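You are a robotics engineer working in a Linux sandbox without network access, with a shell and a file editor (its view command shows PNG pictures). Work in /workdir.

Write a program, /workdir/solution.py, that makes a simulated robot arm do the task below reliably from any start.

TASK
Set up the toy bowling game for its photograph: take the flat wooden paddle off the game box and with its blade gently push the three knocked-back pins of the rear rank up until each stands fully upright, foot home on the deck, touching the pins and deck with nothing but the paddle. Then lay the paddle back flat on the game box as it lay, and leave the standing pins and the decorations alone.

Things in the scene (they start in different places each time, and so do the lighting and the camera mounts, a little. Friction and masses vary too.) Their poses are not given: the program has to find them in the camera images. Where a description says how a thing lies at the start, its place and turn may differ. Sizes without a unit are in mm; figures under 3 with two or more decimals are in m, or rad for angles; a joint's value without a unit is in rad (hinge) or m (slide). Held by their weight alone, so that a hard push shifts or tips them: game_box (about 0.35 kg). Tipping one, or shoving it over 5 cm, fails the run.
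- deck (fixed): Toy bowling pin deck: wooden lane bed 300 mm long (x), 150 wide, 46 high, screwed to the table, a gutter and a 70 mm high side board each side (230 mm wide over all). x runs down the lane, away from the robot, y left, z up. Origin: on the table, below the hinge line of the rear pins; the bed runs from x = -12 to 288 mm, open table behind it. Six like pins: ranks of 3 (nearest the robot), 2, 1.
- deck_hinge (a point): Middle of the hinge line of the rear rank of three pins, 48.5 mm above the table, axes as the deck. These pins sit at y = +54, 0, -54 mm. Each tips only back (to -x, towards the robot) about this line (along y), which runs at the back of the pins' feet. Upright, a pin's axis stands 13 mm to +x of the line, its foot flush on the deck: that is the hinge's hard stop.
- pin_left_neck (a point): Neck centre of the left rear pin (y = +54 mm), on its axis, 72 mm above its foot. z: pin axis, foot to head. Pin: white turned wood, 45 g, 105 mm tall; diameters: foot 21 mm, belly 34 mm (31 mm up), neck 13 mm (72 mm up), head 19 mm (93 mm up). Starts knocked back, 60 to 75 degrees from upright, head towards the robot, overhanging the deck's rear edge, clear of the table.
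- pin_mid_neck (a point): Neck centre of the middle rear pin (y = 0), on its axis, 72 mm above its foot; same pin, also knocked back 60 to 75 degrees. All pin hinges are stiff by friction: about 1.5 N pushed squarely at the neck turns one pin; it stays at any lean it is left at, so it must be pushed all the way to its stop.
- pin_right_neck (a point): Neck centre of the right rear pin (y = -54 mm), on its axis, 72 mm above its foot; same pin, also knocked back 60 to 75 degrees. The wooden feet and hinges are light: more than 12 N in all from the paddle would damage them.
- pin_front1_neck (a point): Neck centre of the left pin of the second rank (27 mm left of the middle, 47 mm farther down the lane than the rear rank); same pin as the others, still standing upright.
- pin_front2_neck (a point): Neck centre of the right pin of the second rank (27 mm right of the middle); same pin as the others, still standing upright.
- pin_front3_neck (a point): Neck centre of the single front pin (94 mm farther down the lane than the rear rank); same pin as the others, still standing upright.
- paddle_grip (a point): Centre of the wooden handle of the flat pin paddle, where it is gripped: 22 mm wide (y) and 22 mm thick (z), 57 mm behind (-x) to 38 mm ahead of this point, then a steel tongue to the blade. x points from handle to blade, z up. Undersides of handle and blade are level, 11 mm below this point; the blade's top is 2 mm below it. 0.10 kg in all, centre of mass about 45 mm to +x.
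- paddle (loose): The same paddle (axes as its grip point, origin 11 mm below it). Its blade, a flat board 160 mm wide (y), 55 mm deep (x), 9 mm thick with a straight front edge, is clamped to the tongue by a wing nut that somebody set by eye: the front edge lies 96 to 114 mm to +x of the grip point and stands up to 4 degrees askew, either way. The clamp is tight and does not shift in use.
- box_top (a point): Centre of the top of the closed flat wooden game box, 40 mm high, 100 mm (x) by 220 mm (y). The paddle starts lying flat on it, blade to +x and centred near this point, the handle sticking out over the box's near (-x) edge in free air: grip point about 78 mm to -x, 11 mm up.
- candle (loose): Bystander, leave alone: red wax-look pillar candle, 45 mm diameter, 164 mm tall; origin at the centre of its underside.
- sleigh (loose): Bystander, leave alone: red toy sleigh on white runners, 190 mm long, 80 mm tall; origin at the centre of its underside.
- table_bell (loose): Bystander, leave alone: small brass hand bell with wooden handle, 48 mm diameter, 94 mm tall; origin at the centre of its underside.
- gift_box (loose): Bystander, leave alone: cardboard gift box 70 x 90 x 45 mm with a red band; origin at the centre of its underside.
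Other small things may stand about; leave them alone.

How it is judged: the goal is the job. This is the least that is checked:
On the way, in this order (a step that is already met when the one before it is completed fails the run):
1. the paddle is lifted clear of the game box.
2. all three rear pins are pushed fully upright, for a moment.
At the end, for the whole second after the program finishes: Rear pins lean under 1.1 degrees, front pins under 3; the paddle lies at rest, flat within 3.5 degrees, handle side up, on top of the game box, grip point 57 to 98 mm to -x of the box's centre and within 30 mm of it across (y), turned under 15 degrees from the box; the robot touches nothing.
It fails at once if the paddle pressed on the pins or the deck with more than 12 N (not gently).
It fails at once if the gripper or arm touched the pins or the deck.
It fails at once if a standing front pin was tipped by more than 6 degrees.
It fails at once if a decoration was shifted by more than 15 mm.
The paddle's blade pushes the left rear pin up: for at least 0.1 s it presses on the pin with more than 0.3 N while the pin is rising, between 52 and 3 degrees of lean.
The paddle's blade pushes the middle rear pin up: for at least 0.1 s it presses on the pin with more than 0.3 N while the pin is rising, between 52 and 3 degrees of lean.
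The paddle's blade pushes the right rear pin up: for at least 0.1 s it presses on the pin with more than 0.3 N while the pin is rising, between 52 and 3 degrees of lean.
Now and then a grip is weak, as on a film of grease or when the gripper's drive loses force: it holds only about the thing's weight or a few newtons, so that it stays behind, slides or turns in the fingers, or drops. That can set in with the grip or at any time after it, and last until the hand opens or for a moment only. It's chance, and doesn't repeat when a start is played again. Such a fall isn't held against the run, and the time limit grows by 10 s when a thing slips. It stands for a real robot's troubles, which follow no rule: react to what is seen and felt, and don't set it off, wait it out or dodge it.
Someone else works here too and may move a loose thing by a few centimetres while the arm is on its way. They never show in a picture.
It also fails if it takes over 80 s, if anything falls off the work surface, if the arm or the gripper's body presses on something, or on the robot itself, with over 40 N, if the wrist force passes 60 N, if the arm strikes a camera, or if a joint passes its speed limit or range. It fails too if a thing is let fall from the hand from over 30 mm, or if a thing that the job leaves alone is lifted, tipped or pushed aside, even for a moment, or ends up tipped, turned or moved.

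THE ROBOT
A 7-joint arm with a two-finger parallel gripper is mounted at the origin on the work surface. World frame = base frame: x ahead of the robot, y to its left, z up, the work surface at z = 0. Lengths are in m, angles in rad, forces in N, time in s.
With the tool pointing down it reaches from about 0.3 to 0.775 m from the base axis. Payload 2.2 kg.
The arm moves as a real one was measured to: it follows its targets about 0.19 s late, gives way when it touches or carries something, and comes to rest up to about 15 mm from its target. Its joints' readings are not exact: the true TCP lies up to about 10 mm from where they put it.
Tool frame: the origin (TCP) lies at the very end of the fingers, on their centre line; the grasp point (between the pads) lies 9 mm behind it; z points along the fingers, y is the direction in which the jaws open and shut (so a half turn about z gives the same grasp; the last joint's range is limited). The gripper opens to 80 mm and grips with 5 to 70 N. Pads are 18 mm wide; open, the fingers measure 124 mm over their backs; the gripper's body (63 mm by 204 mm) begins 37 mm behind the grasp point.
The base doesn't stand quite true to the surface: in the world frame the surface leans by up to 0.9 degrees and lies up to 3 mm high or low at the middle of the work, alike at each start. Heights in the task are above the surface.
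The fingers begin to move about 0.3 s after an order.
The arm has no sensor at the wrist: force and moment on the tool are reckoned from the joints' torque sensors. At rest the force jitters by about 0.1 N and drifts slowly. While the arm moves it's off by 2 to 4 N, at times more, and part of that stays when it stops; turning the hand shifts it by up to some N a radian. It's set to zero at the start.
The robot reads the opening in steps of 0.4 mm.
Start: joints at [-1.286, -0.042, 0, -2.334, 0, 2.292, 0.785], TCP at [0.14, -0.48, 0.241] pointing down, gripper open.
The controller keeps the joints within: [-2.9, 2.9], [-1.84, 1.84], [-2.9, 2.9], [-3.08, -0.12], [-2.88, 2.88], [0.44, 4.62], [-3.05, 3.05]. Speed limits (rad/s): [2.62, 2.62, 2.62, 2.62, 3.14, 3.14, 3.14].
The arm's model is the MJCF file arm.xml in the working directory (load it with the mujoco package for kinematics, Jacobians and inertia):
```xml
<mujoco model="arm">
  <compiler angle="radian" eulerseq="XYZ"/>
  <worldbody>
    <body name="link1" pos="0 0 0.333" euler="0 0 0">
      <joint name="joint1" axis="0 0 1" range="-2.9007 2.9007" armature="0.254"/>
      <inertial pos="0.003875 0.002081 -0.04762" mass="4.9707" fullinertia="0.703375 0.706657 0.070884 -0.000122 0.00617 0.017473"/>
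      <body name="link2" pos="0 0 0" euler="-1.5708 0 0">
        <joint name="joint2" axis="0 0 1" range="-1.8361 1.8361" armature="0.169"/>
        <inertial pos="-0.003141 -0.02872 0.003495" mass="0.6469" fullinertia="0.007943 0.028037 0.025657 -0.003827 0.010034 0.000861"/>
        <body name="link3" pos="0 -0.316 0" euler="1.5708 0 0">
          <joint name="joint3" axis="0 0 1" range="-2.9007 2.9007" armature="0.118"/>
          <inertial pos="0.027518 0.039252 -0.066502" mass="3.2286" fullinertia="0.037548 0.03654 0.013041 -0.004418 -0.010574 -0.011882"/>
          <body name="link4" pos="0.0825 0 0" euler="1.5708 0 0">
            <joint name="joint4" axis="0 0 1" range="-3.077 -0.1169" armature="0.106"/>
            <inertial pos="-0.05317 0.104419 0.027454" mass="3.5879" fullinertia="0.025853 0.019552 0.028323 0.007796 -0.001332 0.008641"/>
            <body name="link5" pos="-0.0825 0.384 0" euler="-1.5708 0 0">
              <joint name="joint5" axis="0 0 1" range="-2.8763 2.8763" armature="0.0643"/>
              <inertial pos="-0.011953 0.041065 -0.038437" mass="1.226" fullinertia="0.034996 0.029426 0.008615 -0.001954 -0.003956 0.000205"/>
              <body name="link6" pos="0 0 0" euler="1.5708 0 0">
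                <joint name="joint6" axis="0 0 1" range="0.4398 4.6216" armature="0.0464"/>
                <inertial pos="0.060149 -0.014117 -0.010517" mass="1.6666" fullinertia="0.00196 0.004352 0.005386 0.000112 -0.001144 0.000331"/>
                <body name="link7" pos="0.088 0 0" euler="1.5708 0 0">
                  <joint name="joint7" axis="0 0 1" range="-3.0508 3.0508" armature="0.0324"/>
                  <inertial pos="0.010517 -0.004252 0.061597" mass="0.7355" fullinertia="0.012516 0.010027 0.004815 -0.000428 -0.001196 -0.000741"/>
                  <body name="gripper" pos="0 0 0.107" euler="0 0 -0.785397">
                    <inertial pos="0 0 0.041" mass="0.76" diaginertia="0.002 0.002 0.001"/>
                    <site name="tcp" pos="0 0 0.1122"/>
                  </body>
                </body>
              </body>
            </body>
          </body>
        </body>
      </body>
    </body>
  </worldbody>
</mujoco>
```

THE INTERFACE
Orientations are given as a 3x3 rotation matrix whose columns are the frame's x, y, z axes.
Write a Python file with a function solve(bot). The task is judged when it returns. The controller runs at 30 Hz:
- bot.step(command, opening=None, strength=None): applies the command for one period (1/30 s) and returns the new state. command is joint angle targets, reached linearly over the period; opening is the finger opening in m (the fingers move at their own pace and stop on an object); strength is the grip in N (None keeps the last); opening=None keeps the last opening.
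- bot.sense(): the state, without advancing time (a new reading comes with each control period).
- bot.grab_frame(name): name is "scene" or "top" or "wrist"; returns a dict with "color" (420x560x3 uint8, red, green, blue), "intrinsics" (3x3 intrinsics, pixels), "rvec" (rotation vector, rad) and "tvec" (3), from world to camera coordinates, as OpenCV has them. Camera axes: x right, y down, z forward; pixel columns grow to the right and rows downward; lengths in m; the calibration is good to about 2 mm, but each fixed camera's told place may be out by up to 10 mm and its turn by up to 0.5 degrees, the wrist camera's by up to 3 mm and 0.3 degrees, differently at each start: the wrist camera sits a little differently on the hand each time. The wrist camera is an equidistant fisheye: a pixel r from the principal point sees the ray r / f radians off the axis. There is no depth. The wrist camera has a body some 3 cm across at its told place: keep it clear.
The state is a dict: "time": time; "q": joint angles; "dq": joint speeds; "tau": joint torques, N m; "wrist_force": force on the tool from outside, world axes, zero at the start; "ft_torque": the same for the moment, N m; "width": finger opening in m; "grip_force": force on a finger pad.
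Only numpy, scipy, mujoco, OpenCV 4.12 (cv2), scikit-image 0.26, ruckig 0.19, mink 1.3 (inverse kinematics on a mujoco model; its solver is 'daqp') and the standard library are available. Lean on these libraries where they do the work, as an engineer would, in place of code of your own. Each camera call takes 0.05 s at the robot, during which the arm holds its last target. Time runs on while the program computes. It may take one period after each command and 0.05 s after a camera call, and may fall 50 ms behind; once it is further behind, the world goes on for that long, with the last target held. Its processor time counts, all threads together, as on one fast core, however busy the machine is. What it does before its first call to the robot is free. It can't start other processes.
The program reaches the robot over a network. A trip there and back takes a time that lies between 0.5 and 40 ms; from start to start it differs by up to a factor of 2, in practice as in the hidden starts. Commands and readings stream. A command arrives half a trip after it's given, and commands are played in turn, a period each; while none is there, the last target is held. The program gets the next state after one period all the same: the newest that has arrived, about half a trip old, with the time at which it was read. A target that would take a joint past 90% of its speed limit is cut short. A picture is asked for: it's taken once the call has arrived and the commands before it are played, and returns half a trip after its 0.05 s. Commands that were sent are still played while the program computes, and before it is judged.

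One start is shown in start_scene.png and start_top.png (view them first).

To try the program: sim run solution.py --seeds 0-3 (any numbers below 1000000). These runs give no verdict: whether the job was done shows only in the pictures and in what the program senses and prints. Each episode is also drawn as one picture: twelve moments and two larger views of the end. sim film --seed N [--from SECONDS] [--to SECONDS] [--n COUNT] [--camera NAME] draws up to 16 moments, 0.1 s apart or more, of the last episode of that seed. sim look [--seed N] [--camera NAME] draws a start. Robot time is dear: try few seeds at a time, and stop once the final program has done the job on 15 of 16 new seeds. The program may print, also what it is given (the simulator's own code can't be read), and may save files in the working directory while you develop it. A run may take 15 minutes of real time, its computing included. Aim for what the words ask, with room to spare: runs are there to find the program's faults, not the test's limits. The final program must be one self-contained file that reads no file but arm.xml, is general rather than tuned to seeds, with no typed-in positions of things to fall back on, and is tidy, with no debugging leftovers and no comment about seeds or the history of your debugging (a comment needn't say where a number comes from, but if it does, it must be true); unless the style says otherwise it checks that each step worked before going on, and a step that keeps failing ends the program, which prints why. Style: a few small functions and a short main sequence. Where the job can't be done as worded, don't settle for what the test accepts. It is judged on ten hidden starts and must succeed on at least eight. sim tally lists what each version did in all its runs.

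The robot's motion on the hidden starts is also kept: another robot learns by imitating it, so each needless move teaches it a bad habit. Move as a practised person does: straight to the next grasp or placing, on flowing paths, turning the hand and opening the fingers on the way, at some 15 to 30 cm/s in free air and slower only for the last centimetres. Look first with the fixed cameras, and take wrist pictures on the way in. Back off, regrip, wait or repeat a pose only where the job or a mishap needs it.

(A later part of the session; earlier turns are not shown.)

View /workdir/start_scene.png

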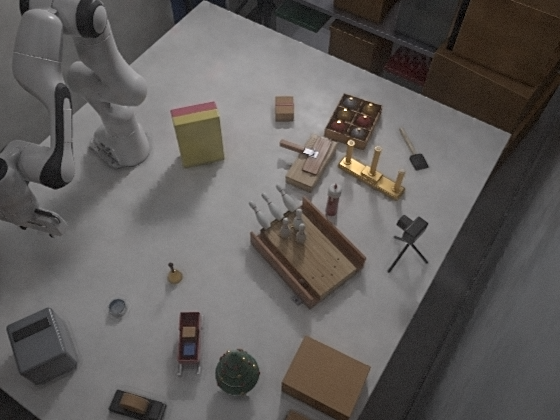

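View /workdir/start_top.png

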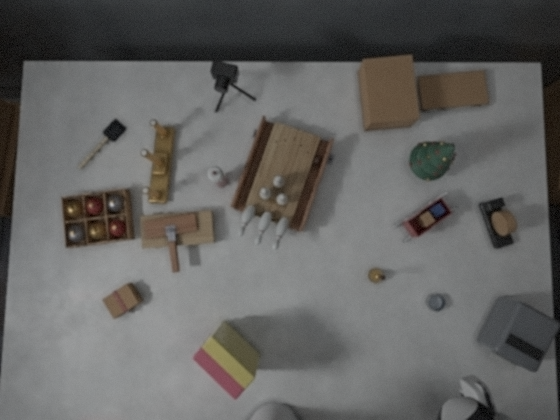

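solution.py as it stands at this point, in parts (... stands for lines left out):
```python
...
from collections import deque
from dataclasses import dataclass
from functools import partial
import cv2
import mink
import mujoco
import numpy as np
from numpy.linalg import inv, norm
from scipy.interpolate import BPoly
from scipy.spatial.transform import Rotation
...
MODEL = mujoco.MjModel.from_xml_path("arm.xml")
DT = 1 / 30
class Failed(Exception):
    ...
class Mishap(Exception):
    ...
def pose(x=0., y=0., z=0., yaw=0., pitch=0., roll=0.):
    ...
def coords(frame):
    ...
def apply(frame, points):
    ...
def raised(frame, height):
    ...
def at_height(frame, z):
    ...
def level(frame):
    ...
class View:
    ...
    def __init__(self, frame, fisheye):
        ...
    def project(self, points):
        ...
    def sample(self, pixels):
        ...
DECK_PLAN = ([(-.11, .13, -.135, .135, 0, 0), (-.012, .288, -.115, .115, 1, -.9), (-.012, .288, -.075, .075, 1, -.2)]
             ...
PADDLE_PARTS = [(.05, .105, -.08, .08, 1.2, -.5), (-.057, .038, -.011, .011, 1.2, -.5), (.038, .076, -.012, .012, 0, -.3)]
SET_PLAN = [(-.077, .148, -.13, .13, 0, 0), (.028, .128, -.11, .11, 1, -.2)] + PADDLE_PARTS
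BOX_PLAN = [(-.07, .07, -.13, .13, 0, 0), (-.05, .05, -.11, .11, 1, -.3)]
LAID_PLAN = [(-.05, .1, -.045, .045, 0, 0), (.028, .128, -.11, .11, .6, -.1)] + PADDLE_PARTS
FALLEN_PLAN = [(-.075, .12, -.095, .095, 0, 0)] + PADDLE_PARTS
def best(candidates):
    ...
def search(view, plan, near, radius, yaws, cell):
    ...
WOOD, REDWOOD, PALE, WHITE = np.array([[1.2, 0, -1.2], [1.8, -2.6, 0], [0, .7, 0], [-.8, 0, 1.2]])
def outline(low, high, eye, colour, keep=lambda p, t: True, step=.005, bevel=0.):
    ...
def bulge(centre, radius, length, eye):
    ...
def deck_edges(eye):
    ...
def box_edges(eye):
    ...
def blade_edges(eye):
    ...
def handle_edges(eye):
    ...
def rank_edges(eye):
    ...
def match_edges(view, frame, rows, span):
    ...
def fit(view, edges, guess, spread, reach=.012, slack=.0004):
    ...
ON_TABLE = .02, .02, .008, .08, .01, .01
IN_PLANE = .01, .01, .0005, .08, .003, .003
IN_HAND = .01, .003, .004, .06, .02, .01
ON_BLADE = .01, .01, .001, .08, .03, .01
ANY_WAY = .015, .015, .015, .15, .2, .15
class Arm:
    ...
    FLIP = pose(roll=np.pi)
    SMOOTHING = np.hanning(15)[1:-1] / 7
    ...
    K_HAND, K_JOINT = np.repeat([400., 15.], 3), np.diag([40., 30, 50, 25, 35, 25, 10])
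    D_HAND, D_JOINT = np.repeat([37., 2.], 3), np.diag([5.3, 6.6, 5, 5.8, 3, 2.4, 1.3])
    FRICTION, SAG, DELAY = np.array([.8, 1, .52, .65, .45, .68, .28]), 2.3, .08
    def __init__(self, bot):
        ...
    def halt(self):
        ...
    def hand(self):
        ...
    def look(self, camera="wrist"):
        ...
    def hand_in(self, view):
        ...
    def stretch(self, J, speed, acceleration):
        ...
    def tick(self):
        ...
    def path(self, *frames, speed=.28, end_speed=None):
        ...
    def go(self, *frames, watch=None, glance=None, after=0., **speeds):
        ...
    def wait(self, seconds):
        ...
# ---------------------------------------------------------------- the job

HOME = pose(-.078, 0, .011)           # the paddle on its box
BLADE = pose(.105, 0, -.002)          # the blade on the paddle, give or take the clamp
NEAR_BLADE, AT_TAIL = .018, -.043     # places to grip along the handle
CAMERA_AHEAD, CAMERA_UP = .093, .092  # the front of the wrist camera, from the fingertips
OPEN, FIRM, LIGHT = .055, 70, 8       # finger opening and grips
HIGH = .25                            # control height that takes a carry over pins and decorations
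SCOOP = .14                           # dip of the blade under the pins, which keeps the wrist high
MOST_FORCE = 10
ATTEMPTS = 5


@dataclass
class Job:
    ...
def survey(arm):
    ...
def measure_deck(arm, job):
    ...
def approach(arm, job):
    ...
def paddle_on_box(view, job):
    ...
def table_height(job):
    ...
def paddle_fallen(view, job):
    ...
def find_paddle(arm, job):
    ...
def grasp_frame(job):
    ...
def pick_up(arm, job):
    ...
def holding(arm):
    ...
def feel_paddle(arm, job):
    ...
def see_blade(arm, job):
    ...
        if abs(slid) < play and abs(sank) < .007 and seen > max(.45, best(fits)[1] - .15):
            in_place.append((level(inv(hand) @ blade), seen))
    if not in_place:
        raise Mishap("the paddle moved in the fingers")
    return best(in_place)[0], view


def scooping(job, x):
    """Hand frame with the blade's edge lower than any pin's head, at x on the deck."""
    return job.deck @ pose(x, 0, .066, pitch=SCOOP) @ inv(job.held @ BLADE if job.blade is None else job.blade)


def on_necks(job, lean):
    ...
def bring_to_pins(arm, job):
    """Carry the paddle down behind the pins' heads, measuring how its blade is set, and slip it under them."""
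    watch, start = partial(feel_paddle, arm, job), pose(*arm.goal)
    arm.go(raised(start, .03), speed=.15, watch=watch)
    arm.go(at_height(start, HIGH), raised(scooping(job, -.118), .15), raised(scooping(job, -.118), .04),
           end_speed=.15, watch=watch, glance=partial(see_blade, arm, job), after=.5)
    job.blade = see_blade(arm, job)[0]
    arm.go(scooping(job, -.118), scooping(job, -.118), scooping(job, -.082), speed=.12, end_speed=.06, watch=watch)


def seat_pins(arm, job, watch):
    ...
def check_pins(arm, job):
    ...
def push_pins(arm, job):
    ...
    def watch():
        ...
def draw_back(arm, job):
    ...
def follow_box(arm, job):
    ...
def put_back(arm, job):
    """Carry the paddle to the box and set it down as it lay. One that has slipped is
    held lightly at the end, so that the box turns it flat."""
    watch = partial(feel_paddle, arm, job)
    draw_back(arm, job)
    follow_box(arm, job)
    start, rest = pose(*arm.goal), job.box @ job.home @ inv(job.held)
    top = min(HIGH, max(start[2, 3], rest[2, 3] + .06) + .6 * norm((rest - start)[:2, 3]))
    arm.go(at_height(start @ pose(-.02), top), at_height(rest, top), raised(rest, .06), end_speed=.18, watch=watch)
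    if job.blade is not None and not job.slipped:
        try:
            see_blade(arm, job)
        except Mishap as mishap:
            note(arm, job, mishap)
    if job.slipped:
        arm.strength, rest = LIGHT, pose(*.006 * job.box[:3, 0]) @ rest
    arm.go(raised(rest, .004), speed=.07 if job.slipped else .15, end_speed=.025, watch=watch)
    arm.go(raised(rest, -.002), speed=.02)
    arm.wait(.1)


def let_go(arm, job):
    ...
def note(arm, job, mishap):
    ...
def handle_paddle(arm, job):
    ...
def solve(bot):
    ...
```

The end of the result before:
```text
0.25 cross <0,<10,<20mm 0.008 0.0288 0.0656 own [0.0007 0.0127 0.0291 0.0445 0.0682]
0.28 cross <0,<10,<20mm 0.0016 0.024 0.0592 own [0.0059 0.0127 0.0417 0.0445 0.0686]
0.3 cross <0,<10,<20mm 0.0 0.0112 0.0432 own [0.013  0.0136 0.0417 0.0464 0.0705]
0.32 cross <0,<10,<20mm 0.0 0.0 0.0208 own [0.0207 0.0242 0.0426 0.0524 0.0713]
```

```bash
cd /workdir; python - <<'E'
s=open('dev/clear.py').read()
s=s[:s.index('for H,up')]+'''
def out(f,R,m):
    r=np.linalg.norm(f[:2,3]);return S.pose(*f[:2,3]/r*np.clip(R-r,0,m))@f
for H,up,R,m in((.25,.15,.56,.04),(.27,.18,.56,.04),(.27,.18,.58,.05),(.29,.2,.56,.04)):
    D=[];B=[]
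    for a in keep:
        for b in keep:
            job=NS(deck=b.deck,held=S.pose(-.018,0,.007),blade=S.pose(.096,0,.005));st=a.paddle@S.pose(.018,0,-.007);e=S.scooping(job,-.118)
            D.append(dist([S.raised(st,.03),out(S.at_height(st,H),R,m),out(S.raised(e,up),R,m),S.raised(e,.04)]))
            r=S.pose(*-.025*b.deck[:3,0])@S.on_necks(job,0)
            B.append(dist([r,S.at_height(r@S.pose(-.02),H),out(S.at_height(st,H),R,m),S.raised(st,.06)]))
    print(H,R,m,[[(np.array(X)<=k).mean() for k in(0,.01,.02)] for X in(D,B)],min(D),min(B))
'''
open('dev/clear2.py','w').write(s)
E
python dev/clear2.py; python - <<'E'
import pickle,cv2,numpy as np
R=[]
for fn in('r2179242','r2179061','r2181394'):
    d=pickle.load(open(f'/workdir/data/{fn}.pkl','rb'));T=[p[1]['color'][...,::-1][280:420,150:330] for p in d[1] if p[0]=='top']
    R.append(np.hstack([T[0],T[1],cv2.absdiff(T[0],T[1])*3]))
cv2.imwrite('/workdir/pics/a.png',cv2.resize(np.vstack(R),None,fx=2.5,fy=2.5))
E
```

View /workdir/pics/a.png

```text
0.25 0.56 0.04 [[np.float64(0.0), np.float64(0.0048), np.float64(0.0144)], [np.float64(0.0), np.float64(0.0), np.float64(0.0)]] 0.003836517167914883 0.02323553843101522
0.27 0.56 0.04 [[np.float64(0.0), np.float64(0.0048), np.float64(0.0144)], [np.float64(0.0), np.float64(0.0), np.float64(0.0)]] 0.003836517167914883 0.02323553843101522
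0.27 0.58 0.05 [[np.float64(0.0), np.float64(0.0), np.float64(0.0096)], [np.float64(0.0), np.float64(0.0), np.float64(0.0)]] 0.011708278120870826 0.027178484063402807
0.29 0.56 0.04 [[np.float64(0.0), np.float64(0.0032), np.float64(0.0096)], [np.float64(0.0), np.float64(0.0), np.float64(0.0)]] 0.006886473938275027 0.025383426514738617
```

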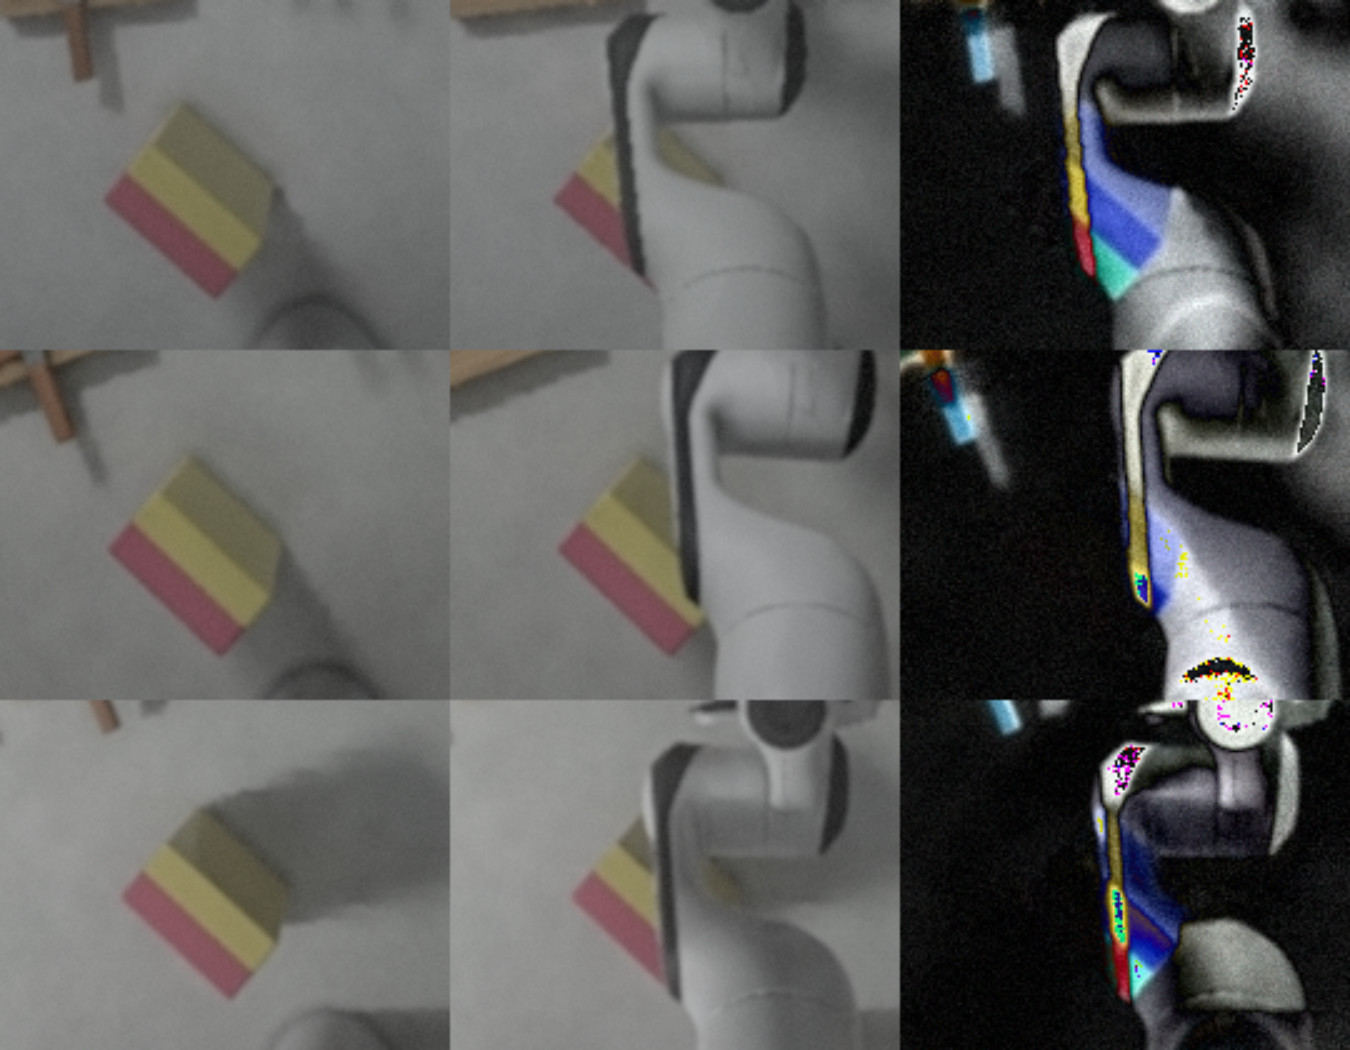

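```bash
cd /workdir; python - <<'E'
s=open('solution.py').read()
def rep(a,b,n=1):
    global s
    assert s.count(a)==n,(a,s.count(a))
    s=s.replace(a,b)
rep('''def scooping(''','''def apex(frame, z):
    """Control frame of a carry: above `frame`, and near the base further out, so that the paddle's tail swings wide."""
    radius = norm(frame[:2, 3])
    return pose(*frame[:2, 3] / radius * np.clip(.58 - radius, 0, .05)) @ at_height(frame, z)


def scooping(''')
rep('''    arm.go(at_height(start, HIGH), raised(scooping(job, -.118), .15), raised(scooping(job, -.118), .04),
           end_speed''','''    arm.go(apex(start, HIGH), apex(scooping(job, -.118), HIGH), raised(scooping(job, -.118), .04),
           end_speed''')
rep('''    arm.go(at_height(start @ pose(-.02), top), at_height(rest, top), raised(rest, .06), end_speed=.18, watch=watch)''','''    arm.go(at_height(start @ pose(-.02), top), apex(rest, top), raised(rest, .06), end_speed=.18, watch=watch)''')
rep("HIGH = .25 ","HIGH = .26 ")
open('solution.py','w').write(s)
E
cat solution.py; awk 'length>120{print FILENAME": "FNR}' solution.py
```

```text
"""Stand the three rear bowling pins up with the paddle, then lay the paddle back on its box.

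Frames are 4x4 matrices with x ahead and z up. "hand" is the TCP turned to match,
"paddle" its grip point, "blade" the middle of the blade's upper front edge.
"""
from collections import deque
from dataclasses import dataclass
from functools import partial

import cv2
import mink
import mujoco
import numpy as np
from numpy.linalg import inv, norm
from scipy.interpolate import BPoly
from scipy.spatial.transform import Rotation

cv2.setNumThreads(1)
MODEL = mujoco.MjModel.from_xml_path("arm.xml")
DT = 1 / 30


class Failed(Exception):
    """The job cannot go on."""


class Mishap(Exception):
    """A step went wrong and can be tried again."""


def pose(x=0., y=0., z=0., yaw=0., pitch=0., roll=0.):
    """A frame from its coordinates; positive pitch dips the x axis."""
    frame = np.eye(4)
    frame[:3, :3] = Rotation.from_euler("ZYX", [yaw, pitch, roll]).as_matrix()
    frame[:3, 3] = x, y, z
    return frame


def coords(frame):
    return np.r_[frame[:3, 3], Rotation.from_matrix(frame[:3, :3]).as_euler("ZYX")]


def apply(frame, points):
    return points @ frame[:3, :3].T + frame[:3, 3]


def raised(frame, height):
    return pose(z=height) @ frame


def at_height(frame, z):
    return raised(frame, z - frame[2, 3])


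def level(frame):
    return pose(*coords(frame)[:4])


# ---------------------------------------------------------------- vision

class View:
    """A picture and its camera."""

    def __init__(self, frame, fisheye):
        self.rgb = cv2.GaussianBlur(frame["color"].astype(np.float32), (0, 0), .8)
        self.K, self.fisheye = np.array(frame["intrinsics"]), fisheye
        self.from_world = pose(*frame["tvec"])
        self.from_world[:3, :3] = Rotation.from_rotvec(np.array(frame["rvec"])).as_matrix()
        self.eye = inv(self.from_world)[:3, 3]

    def project(self, points):
        c = apply(self.from_world, points)
        r = np.hypot(c[..., 0], c[..., 1]) + 1e-9
        scale = np.arctan2(r, c[..., 2]) / r if self.fisheye else 1 / c[..., 2]
        return c[..., :2] * scale[..., None] * self.K.diagonal()[:2] + self.K[:2, 2]

    def sample(self, pixels):
        return cv2.remap(self.rgb, pixels.astype(np.float32), None, cv2.INTER_LINEAR,
                         borderMode=cv2.BORDER_REPLICATE)


# Plan sketches: rectangles (x0, x1, y0, y1, woodiness, brightness), painted in order.
DECK_PLAN = ([(-.11, .13, -.135, .135, 0, 0), (-.012, .288, -.115, .115, 1, -.9), (-.012, .288, -.075, .075, 1, -.2)]
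             + [(-.07, 0, y - .015, y + .015, 0, .2) for y in (-.054, 0, .054)]
             + [(x - .017, x + .017, y - .017, y + .017, 0, .1) for x, y in ((.06, .027), (.06, -.027), (.107, 0))])
PADDLE_PARTS = [(.05, .105, -.08, .08, 1.2, -.5), (-.057, .038, -.011, .011, 1.2, -.5), (.038, .076, -.012, .012, 0, -.3)]
SET_PLAN = [(-.077, .148, -.13, .13, 0, 0), (.028, .128, -.11, .11, 1, -.2)] + PADDLE_PARTS
BOX_PLAN = [(-.07, .07, -.13, .13, 0, 0), (-.05, .05, -.11, .11, 1, -.3)]
LAID_PLAN = [(-.05, .1, -.045, .045, 0, 0), (.028, .128, -.11, .11, .6, -.1)] + PADDLE_PARTS
FALLEN_PLAN = [(-.075, .12, -.095, .095, 0, 0)] + PADDLE_PARTS


def best(candidates):
    """The (frame, score) pair with the highest score."""
    return max(candidates, key=lambda candidate: candidate[1])


def search(view, plan, near, radius, yaws, cell):
    """Match a plan sketch in the plane of the frame `near`. Returns a (frame, score) for each yaw, best first."""
    x0, x1, y0, y1 = plan[0][:4]
    x, y = np.meshgrid(np.arange(x0, x1, cell / 3), np.arange(y0, y1, cell / 3), indexing="ij")
    sketch = np.zeros(x.shape + (2,), np.float32)
    for p in plan:
        sketch[(x >= p[0]) & (x < p[1]) & (y >= p[2]) & (y < p[3])] = p[4:]
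    sketch = cv2.resize(sketch, None, fx=1 / 3, fy=1 / 3, interpolation=cv2.INTER_AREA)
    x, y = np.meshgrid(np.arange(x0 - radius, x1 + radius, cell) + cell / 3,
                       np.arange(y0 - radius, y1 + radius, cell) + cell / 3, indexing="ij")
    grid, matches = np.dstack([x, y, 0 * x]), []
    for yaw in np.radians(yaws):
        frame = near @ pose(yaw=yaw)
        rgb = view.sample(view.project(apply(frame, grid))) + 5
        total = rgb.sum(2)
        seen = np.dstack([(rgb[..., 0] - rgb[..., 2]) / total / .18, np.log(total)])
        _, score, _, (j, i) = cv2.minMaxLoc(cv2.matchTemplate(seen, sketch, cv2.TM_CCOEFF_NORMED))
        matches.append((frame @ pose(i * cell - radius, j * cell - radius), score))
    return sorted(matches, key=lambda match: -match[1])


# Colour weights whose sum drops on leaving a thing: wood for grey, the blade for anything paler,
# the bed for its gutter, a pin for wood.
WOOD, REDWOOD, PALE, WHITE = np.array([[1.2, 0, -1.2], [1.8, -2.6, 0], [0, .7, 0], [-.8, 0, 1.2]])


def outline(low, high, eye, colour, keep=lambda p, t: True, step=.005, bevel=0.):
    """Silhouette of a cuboid, as rows of point, tangent, outward direction and colour weights."""
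    corner, rows = np.array([np.add(low, bevel), np.subtract(high, bevel)]), []
    facing = np.array([eye < corner[0], eye > corner[1]])
    for a, b, c in ((0, 1, 2), (1, 2, 0), (2, 0, 1)):
        along = np.arange(corner[0, a] + .003, corner[1, a] - .002, step)
        for i, j in np.argwhere(facing[:, b, None] != facing[:, c]):
            r = np.zeros((len(along), 12))
            r[:, a], r[:, b], r[:, c], r[:, 3 + a] = along, corner[i, b], corner[j, c], 1
            r[:, 6 + b], r[:, 6 + c], r[:, 9:] = 2 * i - 1, 2 * j - 1, colour
            rows.append(r)
    rows = np.vstack(rows)
    out = np.cross(rows[:, :3] - eye, rows[:, 3:6])
    rows[:, 6:9] = out * (np.sign((out * rows[:, 6:9]).sum(1)) / norm(out, axis=1))[:, None]
    rows[:, :3] += bevel * rows[:, 6:9]
    return rows[np.broadcast_to(keep(rows[:, :3].T, rows[:, 3:6].T), len(rows))]


def bulge(centre, radius, length, eye):
    """Silhouette of a pin's belly or head, taken as an upright spheroid."""
    ray = (centre - eye) / norm(centre - eye)
    across = np.cross(ray, [0, 1, 0])
    angle = np.linspace(0, 2 * np.pi, 20, endpoint=False)[:, None]
    out = (np.cos(angle) * across + np.sin(angle) * np.cross(ray, across)) / norm(across)
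    axes = np.array([radius, radius, length])
    points = centre + out * axes ** 2 / norm(out * axes, axis=1, keepdims=True)
    return np.c_[points, np.cross(ray, out), out, np.tile(WHITE, (len(out), 1))]


def deck_edges(eye):
    rows = [outline([-.012, -.115, 0], [.288, .115, .07], eye, WOOD, lambda p, t: t[1] == 0),
            outline([-.012, -.075, .046], [.288, .075, .046], eye, PALE, lambda p, t: t[0] == 1),
            outline([-.012, -.075, 0], [.288, .075, .046], eye, WOOD, step=.003,
                    keep=lambda p, t: (t[1] == 1) & ((p[0] > 0) | (abs(abs(p[1]) - .027) < .006)))]
    for x, y in (.06, .027), (.06, -.027), (.107, 0):
        rows += [bulge(np.array([x, y, .077]), .017, .037, eye), bulge(np.array([x, y, .139]), .0095, .012, eye)]
    return np.vstack(rows)


def box_edges(eye):
    return outline([-.05, -.11, -.04], [.05, .11, 0], eye, WOOD, lambda p, t: (p[0] > 0) | (abs(p[1]) > .025))


def blade_edges(eye):
    return outline([-.055, -.08, -.009], [0, .08, 0], eye, REDWOOD,
                   lambda p, t: (p[0] > -.01) | (abs(p[1]) > .025), .003)


def handle_edges(eye):
    """The rounded handle, whose glossy rim makes it look a little narrow, and its joint with the tongue."""
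    sides = outline([-.057, -.0104, -.011], [.038, .0104, .011], eye, (WOOD + REDWOOD) / 2,
                    lambda p, t: p[0] < .03, step=.002, bevel=.004)
    joint = outline([0, -.009, .003], [.038, .009, .003], eye, WOOD, lambda p, t: p[0] > .037, step=.002)
    return np.vstack([sides, joint])


def rank_edges(eye):
    """Heads and far sides of the bellies of the rear pins, standing."""
    rows = np.vstack([bulge(np.array([.013, y, z]), radius, length, eye) for y in (-.054, 0, .054)
                      for z, radius, length in ((.077, .017, .037), (.139, .0095, .012))])
    return rows[(rows[:, 0] > .016) | (rows[:, 2] > .12)]


def match_edges(view, frame, rows, span):
    """Look across each model edge, `span` pixels each way. Returns edge pixel, normal and weight (nan: out of view)."""
    start, ahead, outside = (view.project(apply(frame, rows[:, :3] + 1e-4 * d)) for d in (0, rows[:, 3:6], rows[:, 6:9]))
    normal = (ahead - start)[:, ::-1] * [1, -1]
    normal *= (np.sign((normal * (outside - start)).sum(1)) / (norm(normal, axis=1) + 1e-12))[:, None]
    steps = np.arange(-span - 2, span + 3)
    rgb = view.sample(start[:, None] + steps[:, None] * normal[:, None])
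    level = np.einsum("nsc,nc->ns", rgb, rows[:, 9:]) / (rgb.mean((1, 2))[:, None] + 10)
    drop = level[:, :-2] - level[:, 2:]
    peaks = (drop[:, 1:-1] >= drop[:, :-2]) & (drop[:, 1:-1] >= drop[:, 2:])
    i = 1 + (peaks * np.tanh(drop[:, 1:-1] / .1) * np.exp(-.5 * (steps[2:-2] / span) ** 2)).argmax(1)
    a, b, c = (drop[np.arange(len(i)), i + d] for d in (-1, 0, 1))
    offset = steps[i + 1] + np.clip((a - c) / np.minimum(2 * (a - 2 * b + c), -1e-9), -1, 1)
    seen = (start > 4).all(1) & (start < (556, 375 if view.fisheye else 416)).all(1)
    return start + offset[:, None] * normal, normal, np.where(seen, np.clip(b / .06 - .5, 0, 1), np.nan)


def fit(view, edges, guess, spread, reach=.012, slack=.0004):
    """Refine a frame on a thing's edges. `spread` is how far the guess may be out in its own six coordinates,
    `slack` how far a true edge may lie from the model's. Returns the frame and the share of edges found."""
    x, prior = np.zeros(6), np.array(spread) ** -2.
    pixels = view.K[0, 0] / norm(guess[:3, 3] - view.eye)
    for span in np.maximum(3, np.geomspace(reach, .002, 5) * pixels).astype(int):
        frame = guess @ pose(*x)
        rows = edges(apply(inv(frame), view.eye))
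        target, normal, weight = match_edges(view, frame, rows, span)
        miss, *nudged = (((view.project(apply(guess @ pose(*x + d), rows[:, :3])) - target) * normal).sum(1)
                         for d in np.vstack([np.zeros(6), 1e-5 * np.eye(6)]))
        J, left = (nudged - miss) / 1e-5, miss
        for scale in np.geomspace(span, max(.6, span / 8, slack * pixels), 6):
            weighted = J * np.nan_to_num(weight) / (1 + (left / scale) ** 2) ** 2 / 2
            step = np.linalg.solve(weighted @ J.T + np.diag(prior), -prior * x - weighted @ miss)
            left = miss + step @ J
        x += step
    found = (abs(left) < max(1.3, 1.5 * slack * pixels)) & (weight > .3)
    return guess @ pose(*x), found.sum() / max(np.isfinite(weight).sum(), 30)


# How far a guess may be out in x, y, z, yaw, pitch and roll.
ON_TABLE = .02, .02, .008, .08, .01, .01
IN_PLANE = .01, .01, .0005, .08, .003, .003
IN_HAND = .01, .003, .004, .06, .02, .01
ON_BLADE = .01, .01, .001, .08, .03, .01
ANY_WAY = .015, .015, .015, .15, .2, .15


# ---------------------------------------------------------------- arm

class Arm:
    """Smooth Cartesian motion. The arm is a soft spring with joint friction, so each command leads
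    the wanted posture by the spring's stretch; a slow integrator trims what is left, except along
    the direction `soft`."""
    FLIP = pose(roll=np.pi)
    SMOOTHING = np.hanning(15)[1:-1] / 7
    # Fitted to the arm's recorded motion.
    K_HAND, K_JOINT = np.repeat([400., 15.], 3), np.diag([40., 30, 50, 25, 35, 25, 10])
    D_HAND, D_JOINT = np.repeat([37., 2.], 3), np.diag([5.3, 6.6, 5, 5.8, 3, 2.4, 1.3])
    FRICTION, SAG, DELAY = np.array([.8, 1, .52, .65, .45, .68, .28]), 2.3, .08

    def __init__(self, bot):
        self.bot, self.state = bot, bot.sense()
        self.ik, self.fk = mink.Configuration(MODEL, self.state["q"]), mink.Configuration(MODEL)
        self.task = mink.FrameTask("tcp", "site", 1, .3, lm_damping=1e-3)
        self.posture = mink.PostureTask(MODEL, [0, 0, .03, 0, 0, 0, 0])
        self.posture.set_target(np.zeros(7))
        self.force = np.array(self.state["wrist_force"])
        self.opening = self.strength = None
        self.mount = self.look().from_world @ self.hand
        self.halt()

    def halt(self):
        """Give up the present move and any push, and stay where the arm is."""
        self.ik.update(self.state["q"])
        self.goal = coords(self.hand)
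        self.goals = deque([self.goal] * len(self.SMOOTHING), len(self.SMOOTHING))
        self.past = deque([np.r_[self.state["time"], self.ik.q]], 20)
        self.speed, self.sliding, self.trim = np.zeros((3, 7))
        self.soft = np.zeros(3)

    @property
    def hand(self):
        self.fk.update(self.state["q"])
        return self.fk.get_transform_frame_to_world("tcp", "site").as_matrix() @ self.FLIP

    def look(self, camera="wrist"):
        view = View(self.bot.grab_frame(camera), camera == "wrist")
        self.state = self.bot.sense()
        return view

    def hand_in(self, view):
        """The hand's frame at the instant of a wrist picture."""
        return inv(view.from_world) @ self.mount

    def stretch(self, J, speed, acceleration):
        """Joint offsets that make the spring carry inertia, damping, friction and sag."""
        torque = np.zeros(7)
        mujoco.mj_crb(MODEL, self.ik.data)
        mujoco.mj_mulM(MODEL, self.ik.data, torque, acceleration)
        torque += (J.T * self.D_HAND @ J + self.D_JOINT) @ speed + self.FRICTION * self.sliding + self.SAG * J[2]
        return np.linalg.solve(J.T * self.K_HAND @ J + self.K_JOINT, torque)

    def tick(self):
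        """One control period towards self.goal."""
        self.goals.append(self.goal)
        self.task.set_target(mink.SE3.from_matrix(pose(*self.SMOOTHING @ self.goals) @ self.FLIP))
        for _ in range(2):
            self.ik.integrate_inplace(mink.solve_ik(self.ik, [self.task, self.posture], DT, "daqp", 1e-6), DT)
        q, now, J = self.ik.q, self.state["time"], np.zeros((6, 7))
        mujoco.mj_jacBody(MODEL, self.ik.data, J[:3], J[3:], MODEL.body("gripper").id)
        speed = (q - self.past[-1][1:]) / DT
        self.past.append(np.r_[now + DT, q])
        times, *joints = np.transpose(self.past)
        error = [np.interp(now - self.DELAY, times, joint) for joint in joints] - self.state["q"]
        error -= np.linalg.pinv(J)[:, :3] @ self.soft * (self.soft @ J[:3] @ error)
        error = np.clip(error, -.015, .015) / (1 + (abs(speed).max() / .3) ** 2)
        self.trim = np.clip(self.trim + 2.5 * DT * error, -.05, .05)
        self.sliding = np.clip(self.sliding + (speed + 2 * error) * DT / .001, -1, 1)
        command = q + self.stretch(J, speed, (speed - self.speed) / DT) + self.trim
        self.speed, self.state = speed, self.bot.step(command, self.opening, self.strength)
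        self.force += .25 * (self.state["wrist_force"] - self.force)

    def path(self, *frames, speed=.28, end_speed=None):
        """Follow the Bezier curve with these control frames, yielding after each period."""
        curve = BPoly(np.array([self.goal] + [coords(f) for f in frames])[:, None], [0, 1])(np.linspace(0, 1, 40))
< truncated lines 311-329 >
            self.tick()


# ---------------------------------------------------------------- the job

HOME = pose(-.078, 0, .011)           # the paddle on its box
BLADE = pose(.105, 0, -.002)          # the blade on the paddle, give or take the clamp
NEAR_BLADE, AT_TAIL = .018, -.043     # places to grip along the handle
CAMERA_AHEAD, CAMERA_UP = .093, .092  # the front of the wrist camera, from the fingertips
OPEN, FIRM, LIGHT = .055, 70, 8       # finger opening and grips
HIGH = .26                            # control height that takes a carry over pins and decorations
SCOOP = .14                           # dip of the blade under the pins, which keeps the wrist high
MOST_FORCE = 10
ATTEMPTS = 5


@dataclass
class Job:
    """What is known so far. Frames are in the world unless said otherwise."""
    deck: np.ndarray
    box: np.ndarray
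    paddle: np.ndarray = None
    top_to_wrist: np.ndarray = None  # corrects what the top camera reports
    home: np.ndarray = None          # the paddle as it lay, on the box
    held: np.ndarray = None          # the paddle, in the hand
    blade: np.ndarray = None         # the blade, in the hand
    on_box: bool = True
    slipped: bool = False
    pins_up: bool = False


def survey(arm):
    """Find deck, box and paddle with the top camera."""
    view, reachable, yaws = arm.look("top"), pose(.55, 0, .046), range(-56, 57, 8)
    deck = search(view, DECK_PLAN, reachable, .35, yaws, .008)[0][0]
    deck, seen = fit(view, deck_edges, raised(deck, -.046), ON_TABLE, .02)
    if seen < .5:
        raise Failed("the top camera does not show the deck")
    for guess, _ in search(view, SET_PLAN, reachable, .42, yaws, .008):
        job = Job(deck, box=guess @ pose(.078, 0, -.006))
        job.paddle = paddle_on_box(view, job)
        if job.paddle is not None:
            return job
    raise Failed("the top camera does not show the paddle on its box")


def measure_deck(arm, job):
    """Locate the deck with the wrist camera: in passing, or at a standstill if that picture is too blurred."""
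    for _ in range(2):
        view = arm.look()
        deck = search(view, DECK_PLAN, raised(job.deck, .046), .035, [0], .004)[0][0]
        deck, seen = fit(view, deck_edges, raised(deck, -.046), ON_TABLE, slack=.001)
        if seen > .6:
            job.deck, job.top_to_wrist = deck, level(deck) @ inv(level(job.deck))
            job.box, job.paddle = job.top_to_wrist @ job.box, job.top_to_wrist @ job.paddle
            return
        arm.wait(.6)
    raise Failed("the wrist camera does not show the deck")


def approach(arm, job):
    """Swing over the deck to the paddle, and note how the paddle lies."""
    arm.opening = OPEN
    arm.go(job.deck @ pose(-.03, -.25, .24), job.deck @ pose(-.03, -.02, .24), end_speed=.14)
    arm.go(job.deck @ pose(-.03, .025, .24), speed=.13)
    measure_deck(arm, job)
    arm.go(at_height(grasp_frame(job), .24), at_height(grasp_frame(job), .14), end_speed=.15)
    find_paddle(arm, job)
    x, y, _, yaw = coords(inv(job.box) @ job.paddle if job.on_box else HOME)[:4]
    job.home = pose(np.clip(x, -.085, -.07), np.clip(y, -.02, .02), HOME[2, 3], np.clip(yaw, -.14, .14))


def paddle_on_box(view, job):
    """The paddle, if it lies on the box, whose frame is then brought up to date as well."""
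    box, box_seen = fit(view, box_edges, job.box, ON_TABLE, slack=.001)
    if box_seen < .85:
        guess = search(view, BOX_PLAN, job.box, .07, range(-18, 19, 6), .005)[0][0]
        box, box_seen = best([(box, box_seen), fit(view, box_edges, guess, ON_TABLE, slack=.001)])
    paddle, score = search(view, LAID_PLAN, raised(box @ HOME, .005), .072, range(-36, 37, 6), .004)[0]
    paddle, handle_seen = fit(view, handle_edges, raised(paddle, -.005), IN_PLANE, .008, slack=.001)
    balanced = (inv(box) @ paddle @ pose(.045))[0, 3] > -.052
    if balanced and min(box_seen, score, handle_seen) > .55:
        job.box = box
        return paddle


def table_height(job):
    return (job.deck[2, 3] + job.box[2, 3] - .04) / 2


def paddle_fallen(view, job):
    """The paddle, if it lies near where it was last known, flat or propped on something."""
    near, candidates = at_height(level(job.paddle), table_height(job) + .011), []
    for plan in FALLEN_PLAN, LAID_PLAN:
        flat = search(view, plan, near, .12, range(-90, 91, 10), .005)[0][0] @ BLADE
        ray = (view.eye - flat[:3, 3]) / (view.eye - flat[:3, 3])[2]
        for height, pitch in (0, 0), (.04, 0), (.025, -.15), (.045, -.3), (.07, -.45):
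            guess = pose(*height * ray) @ flat @ pose(pitch=pitch)
            blade, blade_seen = fit(view, blade_edges, guess, ANY_WAY if pitch else IN_PLANE, .02 if pitch else .012)
            paddle, handle_seen = fit(view, handle_edges, blade @ inv(BLADE), ON_BLADE, .015, slack=.001)
            candidates.append((paddle, blade_seen * handle_seen * (.85 if pitch else 1)))
    paddle, score = best(candidates)
    return paddle if score > .3 else None


def find_paddle(arm, job):
    """Locate the paddle with the wrist camera, from higher up if need be."""
    for last_try in False, True:
        view = arm.look()
        paddle = paddle_on_box(view, job)
        job.on_box = paddle is not None
        paddle = paddle if job.on_box else paddle_fallen(view, job)
        if paddle is not None:
            job.paddle = paddle
            return
        if not last_try:
            arm.go(at_height(arm.hand, HIGH), at_height(level(job.paddle), HIGH), end_speed=.1)
            arm.wait(.3)
    raise Failed("the paddle cannot be seen")


def grasp_frame(job):
    """The hand round the handle. Off the box it leans forward, which keeps the wrist clear of the table's
    clutter. Close to the pins it holds further back and leans less, to keep the wrist camera off them."""
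    if job.on_box:
        return job.paddle @ pose(NEAR_BLADE, 0, -.007)
    x, y, _ = (inv(job.deck) @ job.paddle)[:3, 3]
    room = (-.02 if job.pins_up else -.11) - x - CAMERA_AHEAD if abs(y) < .15 else 1.
    lean = np.clip((room - AT_TAIL) / CAMERA_UP, 0, .2)
    handle = job.paddle @ pose(np.clip(room - lean * CAMERA_UP, AT_TAIL, NEAR_BLADE))
    tips = max(handle[2, 3] - .006, table_height(job) + .006)
    return at_height(level(handle), tips) @ pose(pitch=np.clip(coords(handle)[4] + lean, 0, .35))


def pick_up(arm, job):
    """Come down on the handle, with a last look on the way, and grip it."""
    for _ in range(3):
        grasp = grasp_frame(job)
        arm.go(at_height(grasp, max(arm.goal[2] - .03, grasp[2, 3] + .04)), raised(grasp, .03), speed=.2, end_speed=.08)
        find_paddle(arm, job)
        if norm((grasp_frame(job) - raised(pose(*arm.goal), -.03))[:3, 3]) < .008:
            break
    else:
        raise Failed("the paddle is never seen twice in one place")
    arm.go(raised(grasp_frame(job), .015), grasp_frame(job), speed=.08, end_speed=.05)
    arm.opening, arm.strength = 0, FIRM
    arm.wait(.75)
    job.held, job.blade, job.slipped = inv(arm.hand) @ job.paddle, None, False
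    if not holding(arm):
        raise Mishap("the fingers missed the handle")


def holding(arm):
    return .012 < arm.state["width"] < .027


def feel_paddle(arm, job):
    """Keep track of the paddle for as long as the fingers are on it."""
    if not holding(arm):
        raise Mishap("the paddle left the fingers")
    job.paddle = arm.hand @ job.held


def see_blade(arm, job):
    """Measure the blade in the hand, where it must not have moved. Returns it and the picture."""
    view = arm.look()
    hand = arm.hand_in(view)
    before, play = (job.held @ BLADE, .015) if job.blade is None else (job.blade, .004)
    fits = [fit(view, blade_edges, hand @ before @ pose(x), IN_HAND, .006) for x in (0, -.006, .006)]
    in_place = []
    for blade, seen in fits:
        slid, _, sank = (inv(hand) @ blade - before)[:3, 3]
        if abs(slid) < play and abs(sank) < .007 and seen > max(.45, best(fits)[1] - .15):
            in_place.append((level(inv(hand) @ blade), seen))
    if not in_place:
        raise Mishap("the paddle moved in the fingers")
    return best(in_place)[0], view


def apex(frame, z):
    """Control frame of a carry: above `frame`, and near the base further out, so that the paddle's tail swings wide."""
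    radius = norm(frame[:2, 3])
    return pose(*frame[:2, 3] / radius * np.clip(.58 - radius, 0, .05)) @ at_height(frame, z)


def scooping(job, x):
    """Hand frame with the blade's edge lower than any pin's head, at x on the deck."""
    return job.deck @ pose(x, 0, .066, pitch=SCOOP) @ inv(job.held @ BLADE if job.blade is None else job.blade)


def on_necks(job, lean):
    """Hand frame with the blade's edge on the necks of pins that lean by `lean` degrees."""
    neck = apply(pose(z=.0485, pitch=-np.radians(lean)), np.array([.006, 0, .074 + .004 * lean / 75]))
    return job.deck @ pose(*neck, pitch=SCOOP * lean / 75) @ inv(job.blade)


def bring_to_pins(arm, job):
    """Carry the paddle down behind the pins' heads, measuring how its blade is set, and slip it under them."""
    watch, start = partial(feel_paddle, arm, job), pose(*arm.goal)
    arm.go(raised(start, .03), speed=.15, watch=watch)
    arm.go(apex(start, HIGH), apex(scooping(job, -.118), HIGH), raised(scooping(job, -.118), .04),
           end_speed=.15, watch=watch, glance=partial(see_blade, arm, job), after=.5)
    job.blade = see_blade(arm, job)[0]
    arm.go(scooping(job, -.118), scooping(job, -.118), scooping(job, -.082), speed=.12, end_speed=.06, watch=watch)


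def seat_pins(arm, job, watch):
    """Creep on, yielding along the lane, until the blade stalls on the hinges' stops and the force rises."""
    ahead = arm.soft = job.deck[:3, 0]
    travel, push = [], []
    for _ in arm.path(pose(*.015 * ahead) @ on_necks(job, 0), speed=.011):
        watch()
        travel.append((inv(job.deck) @ arm.hand @ job.blade)[0, 3])
        push.append(-arm.force @ ahead)
        if len(travel) > 12 and travel[-1] > 0 and travel[-1] - travel[-8] < .0006:
            if push[-1] > np.median(push[-24:-7]) + 1 or travel[-1] - travel[-13] < .0006:
                return
    raise Mishap("the pins' stops were not felt")


def check_pins(arm, job):
    """All three pins are home if the stalled blade is square to the lane and they are seen along its edge."""
    blade, view = see_blade(arm, job)
    askew = np.degrees(coords(inv(job.deck) @ arm.hand_in(view) @ blade)[3])
    rank, seen = fit(view, rank_edges, job.deck, (.004, .004, .004, .02, .002, .01), .005, slack=.001)
    short = -(inv(job.deck) @ rank)[0, 3]
    if abs(askew) > .6 or seen < .25 or abs(short) > .004:
        raise Mishap("the pins do not all look upright")
    print(f"Pins on their stops, the blade {askew:+.2f} deg from square")


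def push_pins(arm, job):
    """Sweep the pins up about their hinge line and seat them."""
    def watch():
        feel_paddle(arm, job)
        if norm(arm.force - unloaded) > MOST_FORCE:
            raise Mishap("the blade met too much resistance")

    unloaded = arm.force.copy()
    try:
        for lean in range(76, 5, -5):
            arm.go(on_necks(job, lean), speed=min(.05, .02 + .001 * lean), watch=watch)
            if lean in (56, 41, 21):
                see_blade(arm, job)
        seat_pins(arm, job, watch)
        check_pins(arm, job)
        job.pins_up = True
    finally:
        arm.halt()


def draw_back(arm, job):
    """Take the blade back from the pins, and out from under any that still lean."""
    x, y, z = (inv(job.deck) @ pose(*arm.goal) @ job.held @ BLADE)[:3, 3]
    back = x + (.02 if job.pins_up else .125)
    if back > 0 and abs(y) < .15 and z < .16:
        arm.go(pose(*job.deck[:3, :3] @ [-back, 0, max(0, .055 - z)]) @ pose(*arm.goal), speed=.12,
               watch=partial(feel_paddle, arm, job))


def follow_box(arm, job):
    """See with the top camera whether the box has been moved meanwhile."""
    view, expected = arm.look("top"), inv(job.top_to_wrist) @ job.box
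    guess = search(view, BOX_PLAN, expected, .07, range(-12, 13, 6), .007)[0][0]
    box, seen = best(fit(view, box_edges, g, ON_TABLE) for g in (expected, guess))
    if seen > .75 and norm((box - expected)[:2, 3]) > .015:
        job.box = at_height(job.top_to_wrist @ box, job.box[2, 3])


def put_back(arm, job):
    """Carry the paddle to the box and set it down as it lay. One that has slipped is
    held lightly at the end, so that the box turns it flat."""
    watch = partial(feel_paddle, arm, job)
    draw_back(arm, job)
    follow_box(arm, job)
    start, rest = pose(*arm.goal), job.box @ job.home @ inv(job.held)
    top = min(HIGH, max(start[2, 3], rest[2, 3] + .06) + .6 * norm((rest - start)[:2, 3]))
    arm.go(at_height(start @ pose(-.02), top), apex(rest, top), raised(rest, .06), end_speed=.18, watch=watch)
    if job.blade is not None and not job.slipped:
        try:
            see_blade(arm, job)
        except Mishap as mishap:
            note(arm, job, mishap)
    if job.slipped:
        arm.strength, rest = LIGHT, pose(*.006 * job.box[:3, 0]) @ rest
    arm.go(raised(rest, .004), speed=.07 if job.slipped else .15, end_speed=.025, watch=watch)
    arm.go(raised(rest, -.002), speed=.02)
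    arm.wait(.1)


def let_go(arm, job):
    """Open the hand and rise to where the wrist camera shows the paddle."""
    height, arm.opening = job.box[2, 3] + (.12 if holding(arm) else .17), OPEN
    arm.wait(.55)
    arm.go(at_height(pose(*arm.goal), height), at_height(level(job.paddle) @ pose(NEAR_BLADE), height),
           speed=.22, end_speed=.1)
    arm.wait(.2)


def note(arm, job, mishap):
    print(f"At {arm.state['time']:.1f} s {mishap}")
    job.slipped = True


def handle_paddle(arm, job):
    """One round from grip to release. A paddle picked up off the box is only put back, for a proper grip."""
    try:
        pick_up(arm, job)
        if job.on_box and not job.pins_up:
            bring_to_pins(arm, job)
            push_pins(arm, job)
    except Mishap as mishap:
        note(arm, job, mishap)
    try:
        if holding(arm):
            put_back(arm, job)
    except Mishap as mishap:
        note(arm, job, mishap)
    let_go(arm, job)


def solve(bot):
    arm = Arm(bot)
    try:
        job = survey(arm)
        approach(arm, job)
        for _ in range(ATTEMPTS):
            handle_paddle(arm, job)
            find_paddle(arm, job)
            x, y, _, yaw = coords(inv(job.box @ HOME) @ job.paddle)[:4]
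            if job.pins_up and job.on_box and abs(x) < .014 and abs(y) < .026 and abs(yaw) < .2:
                print(f"Done: paddle {x * 1e3:+.0f}, {y * 1e3:+.0f} mm and {np.degrees(yaw):+.1f} deg from centred on its box")
                return
        raise Failed(f"the job is still not done after {ATTEMPTS} attempts")
    except Failed as reason:
        print("Stopped:", reason)
solution.py: 86
solution.py: 189
solution.py: 661
```

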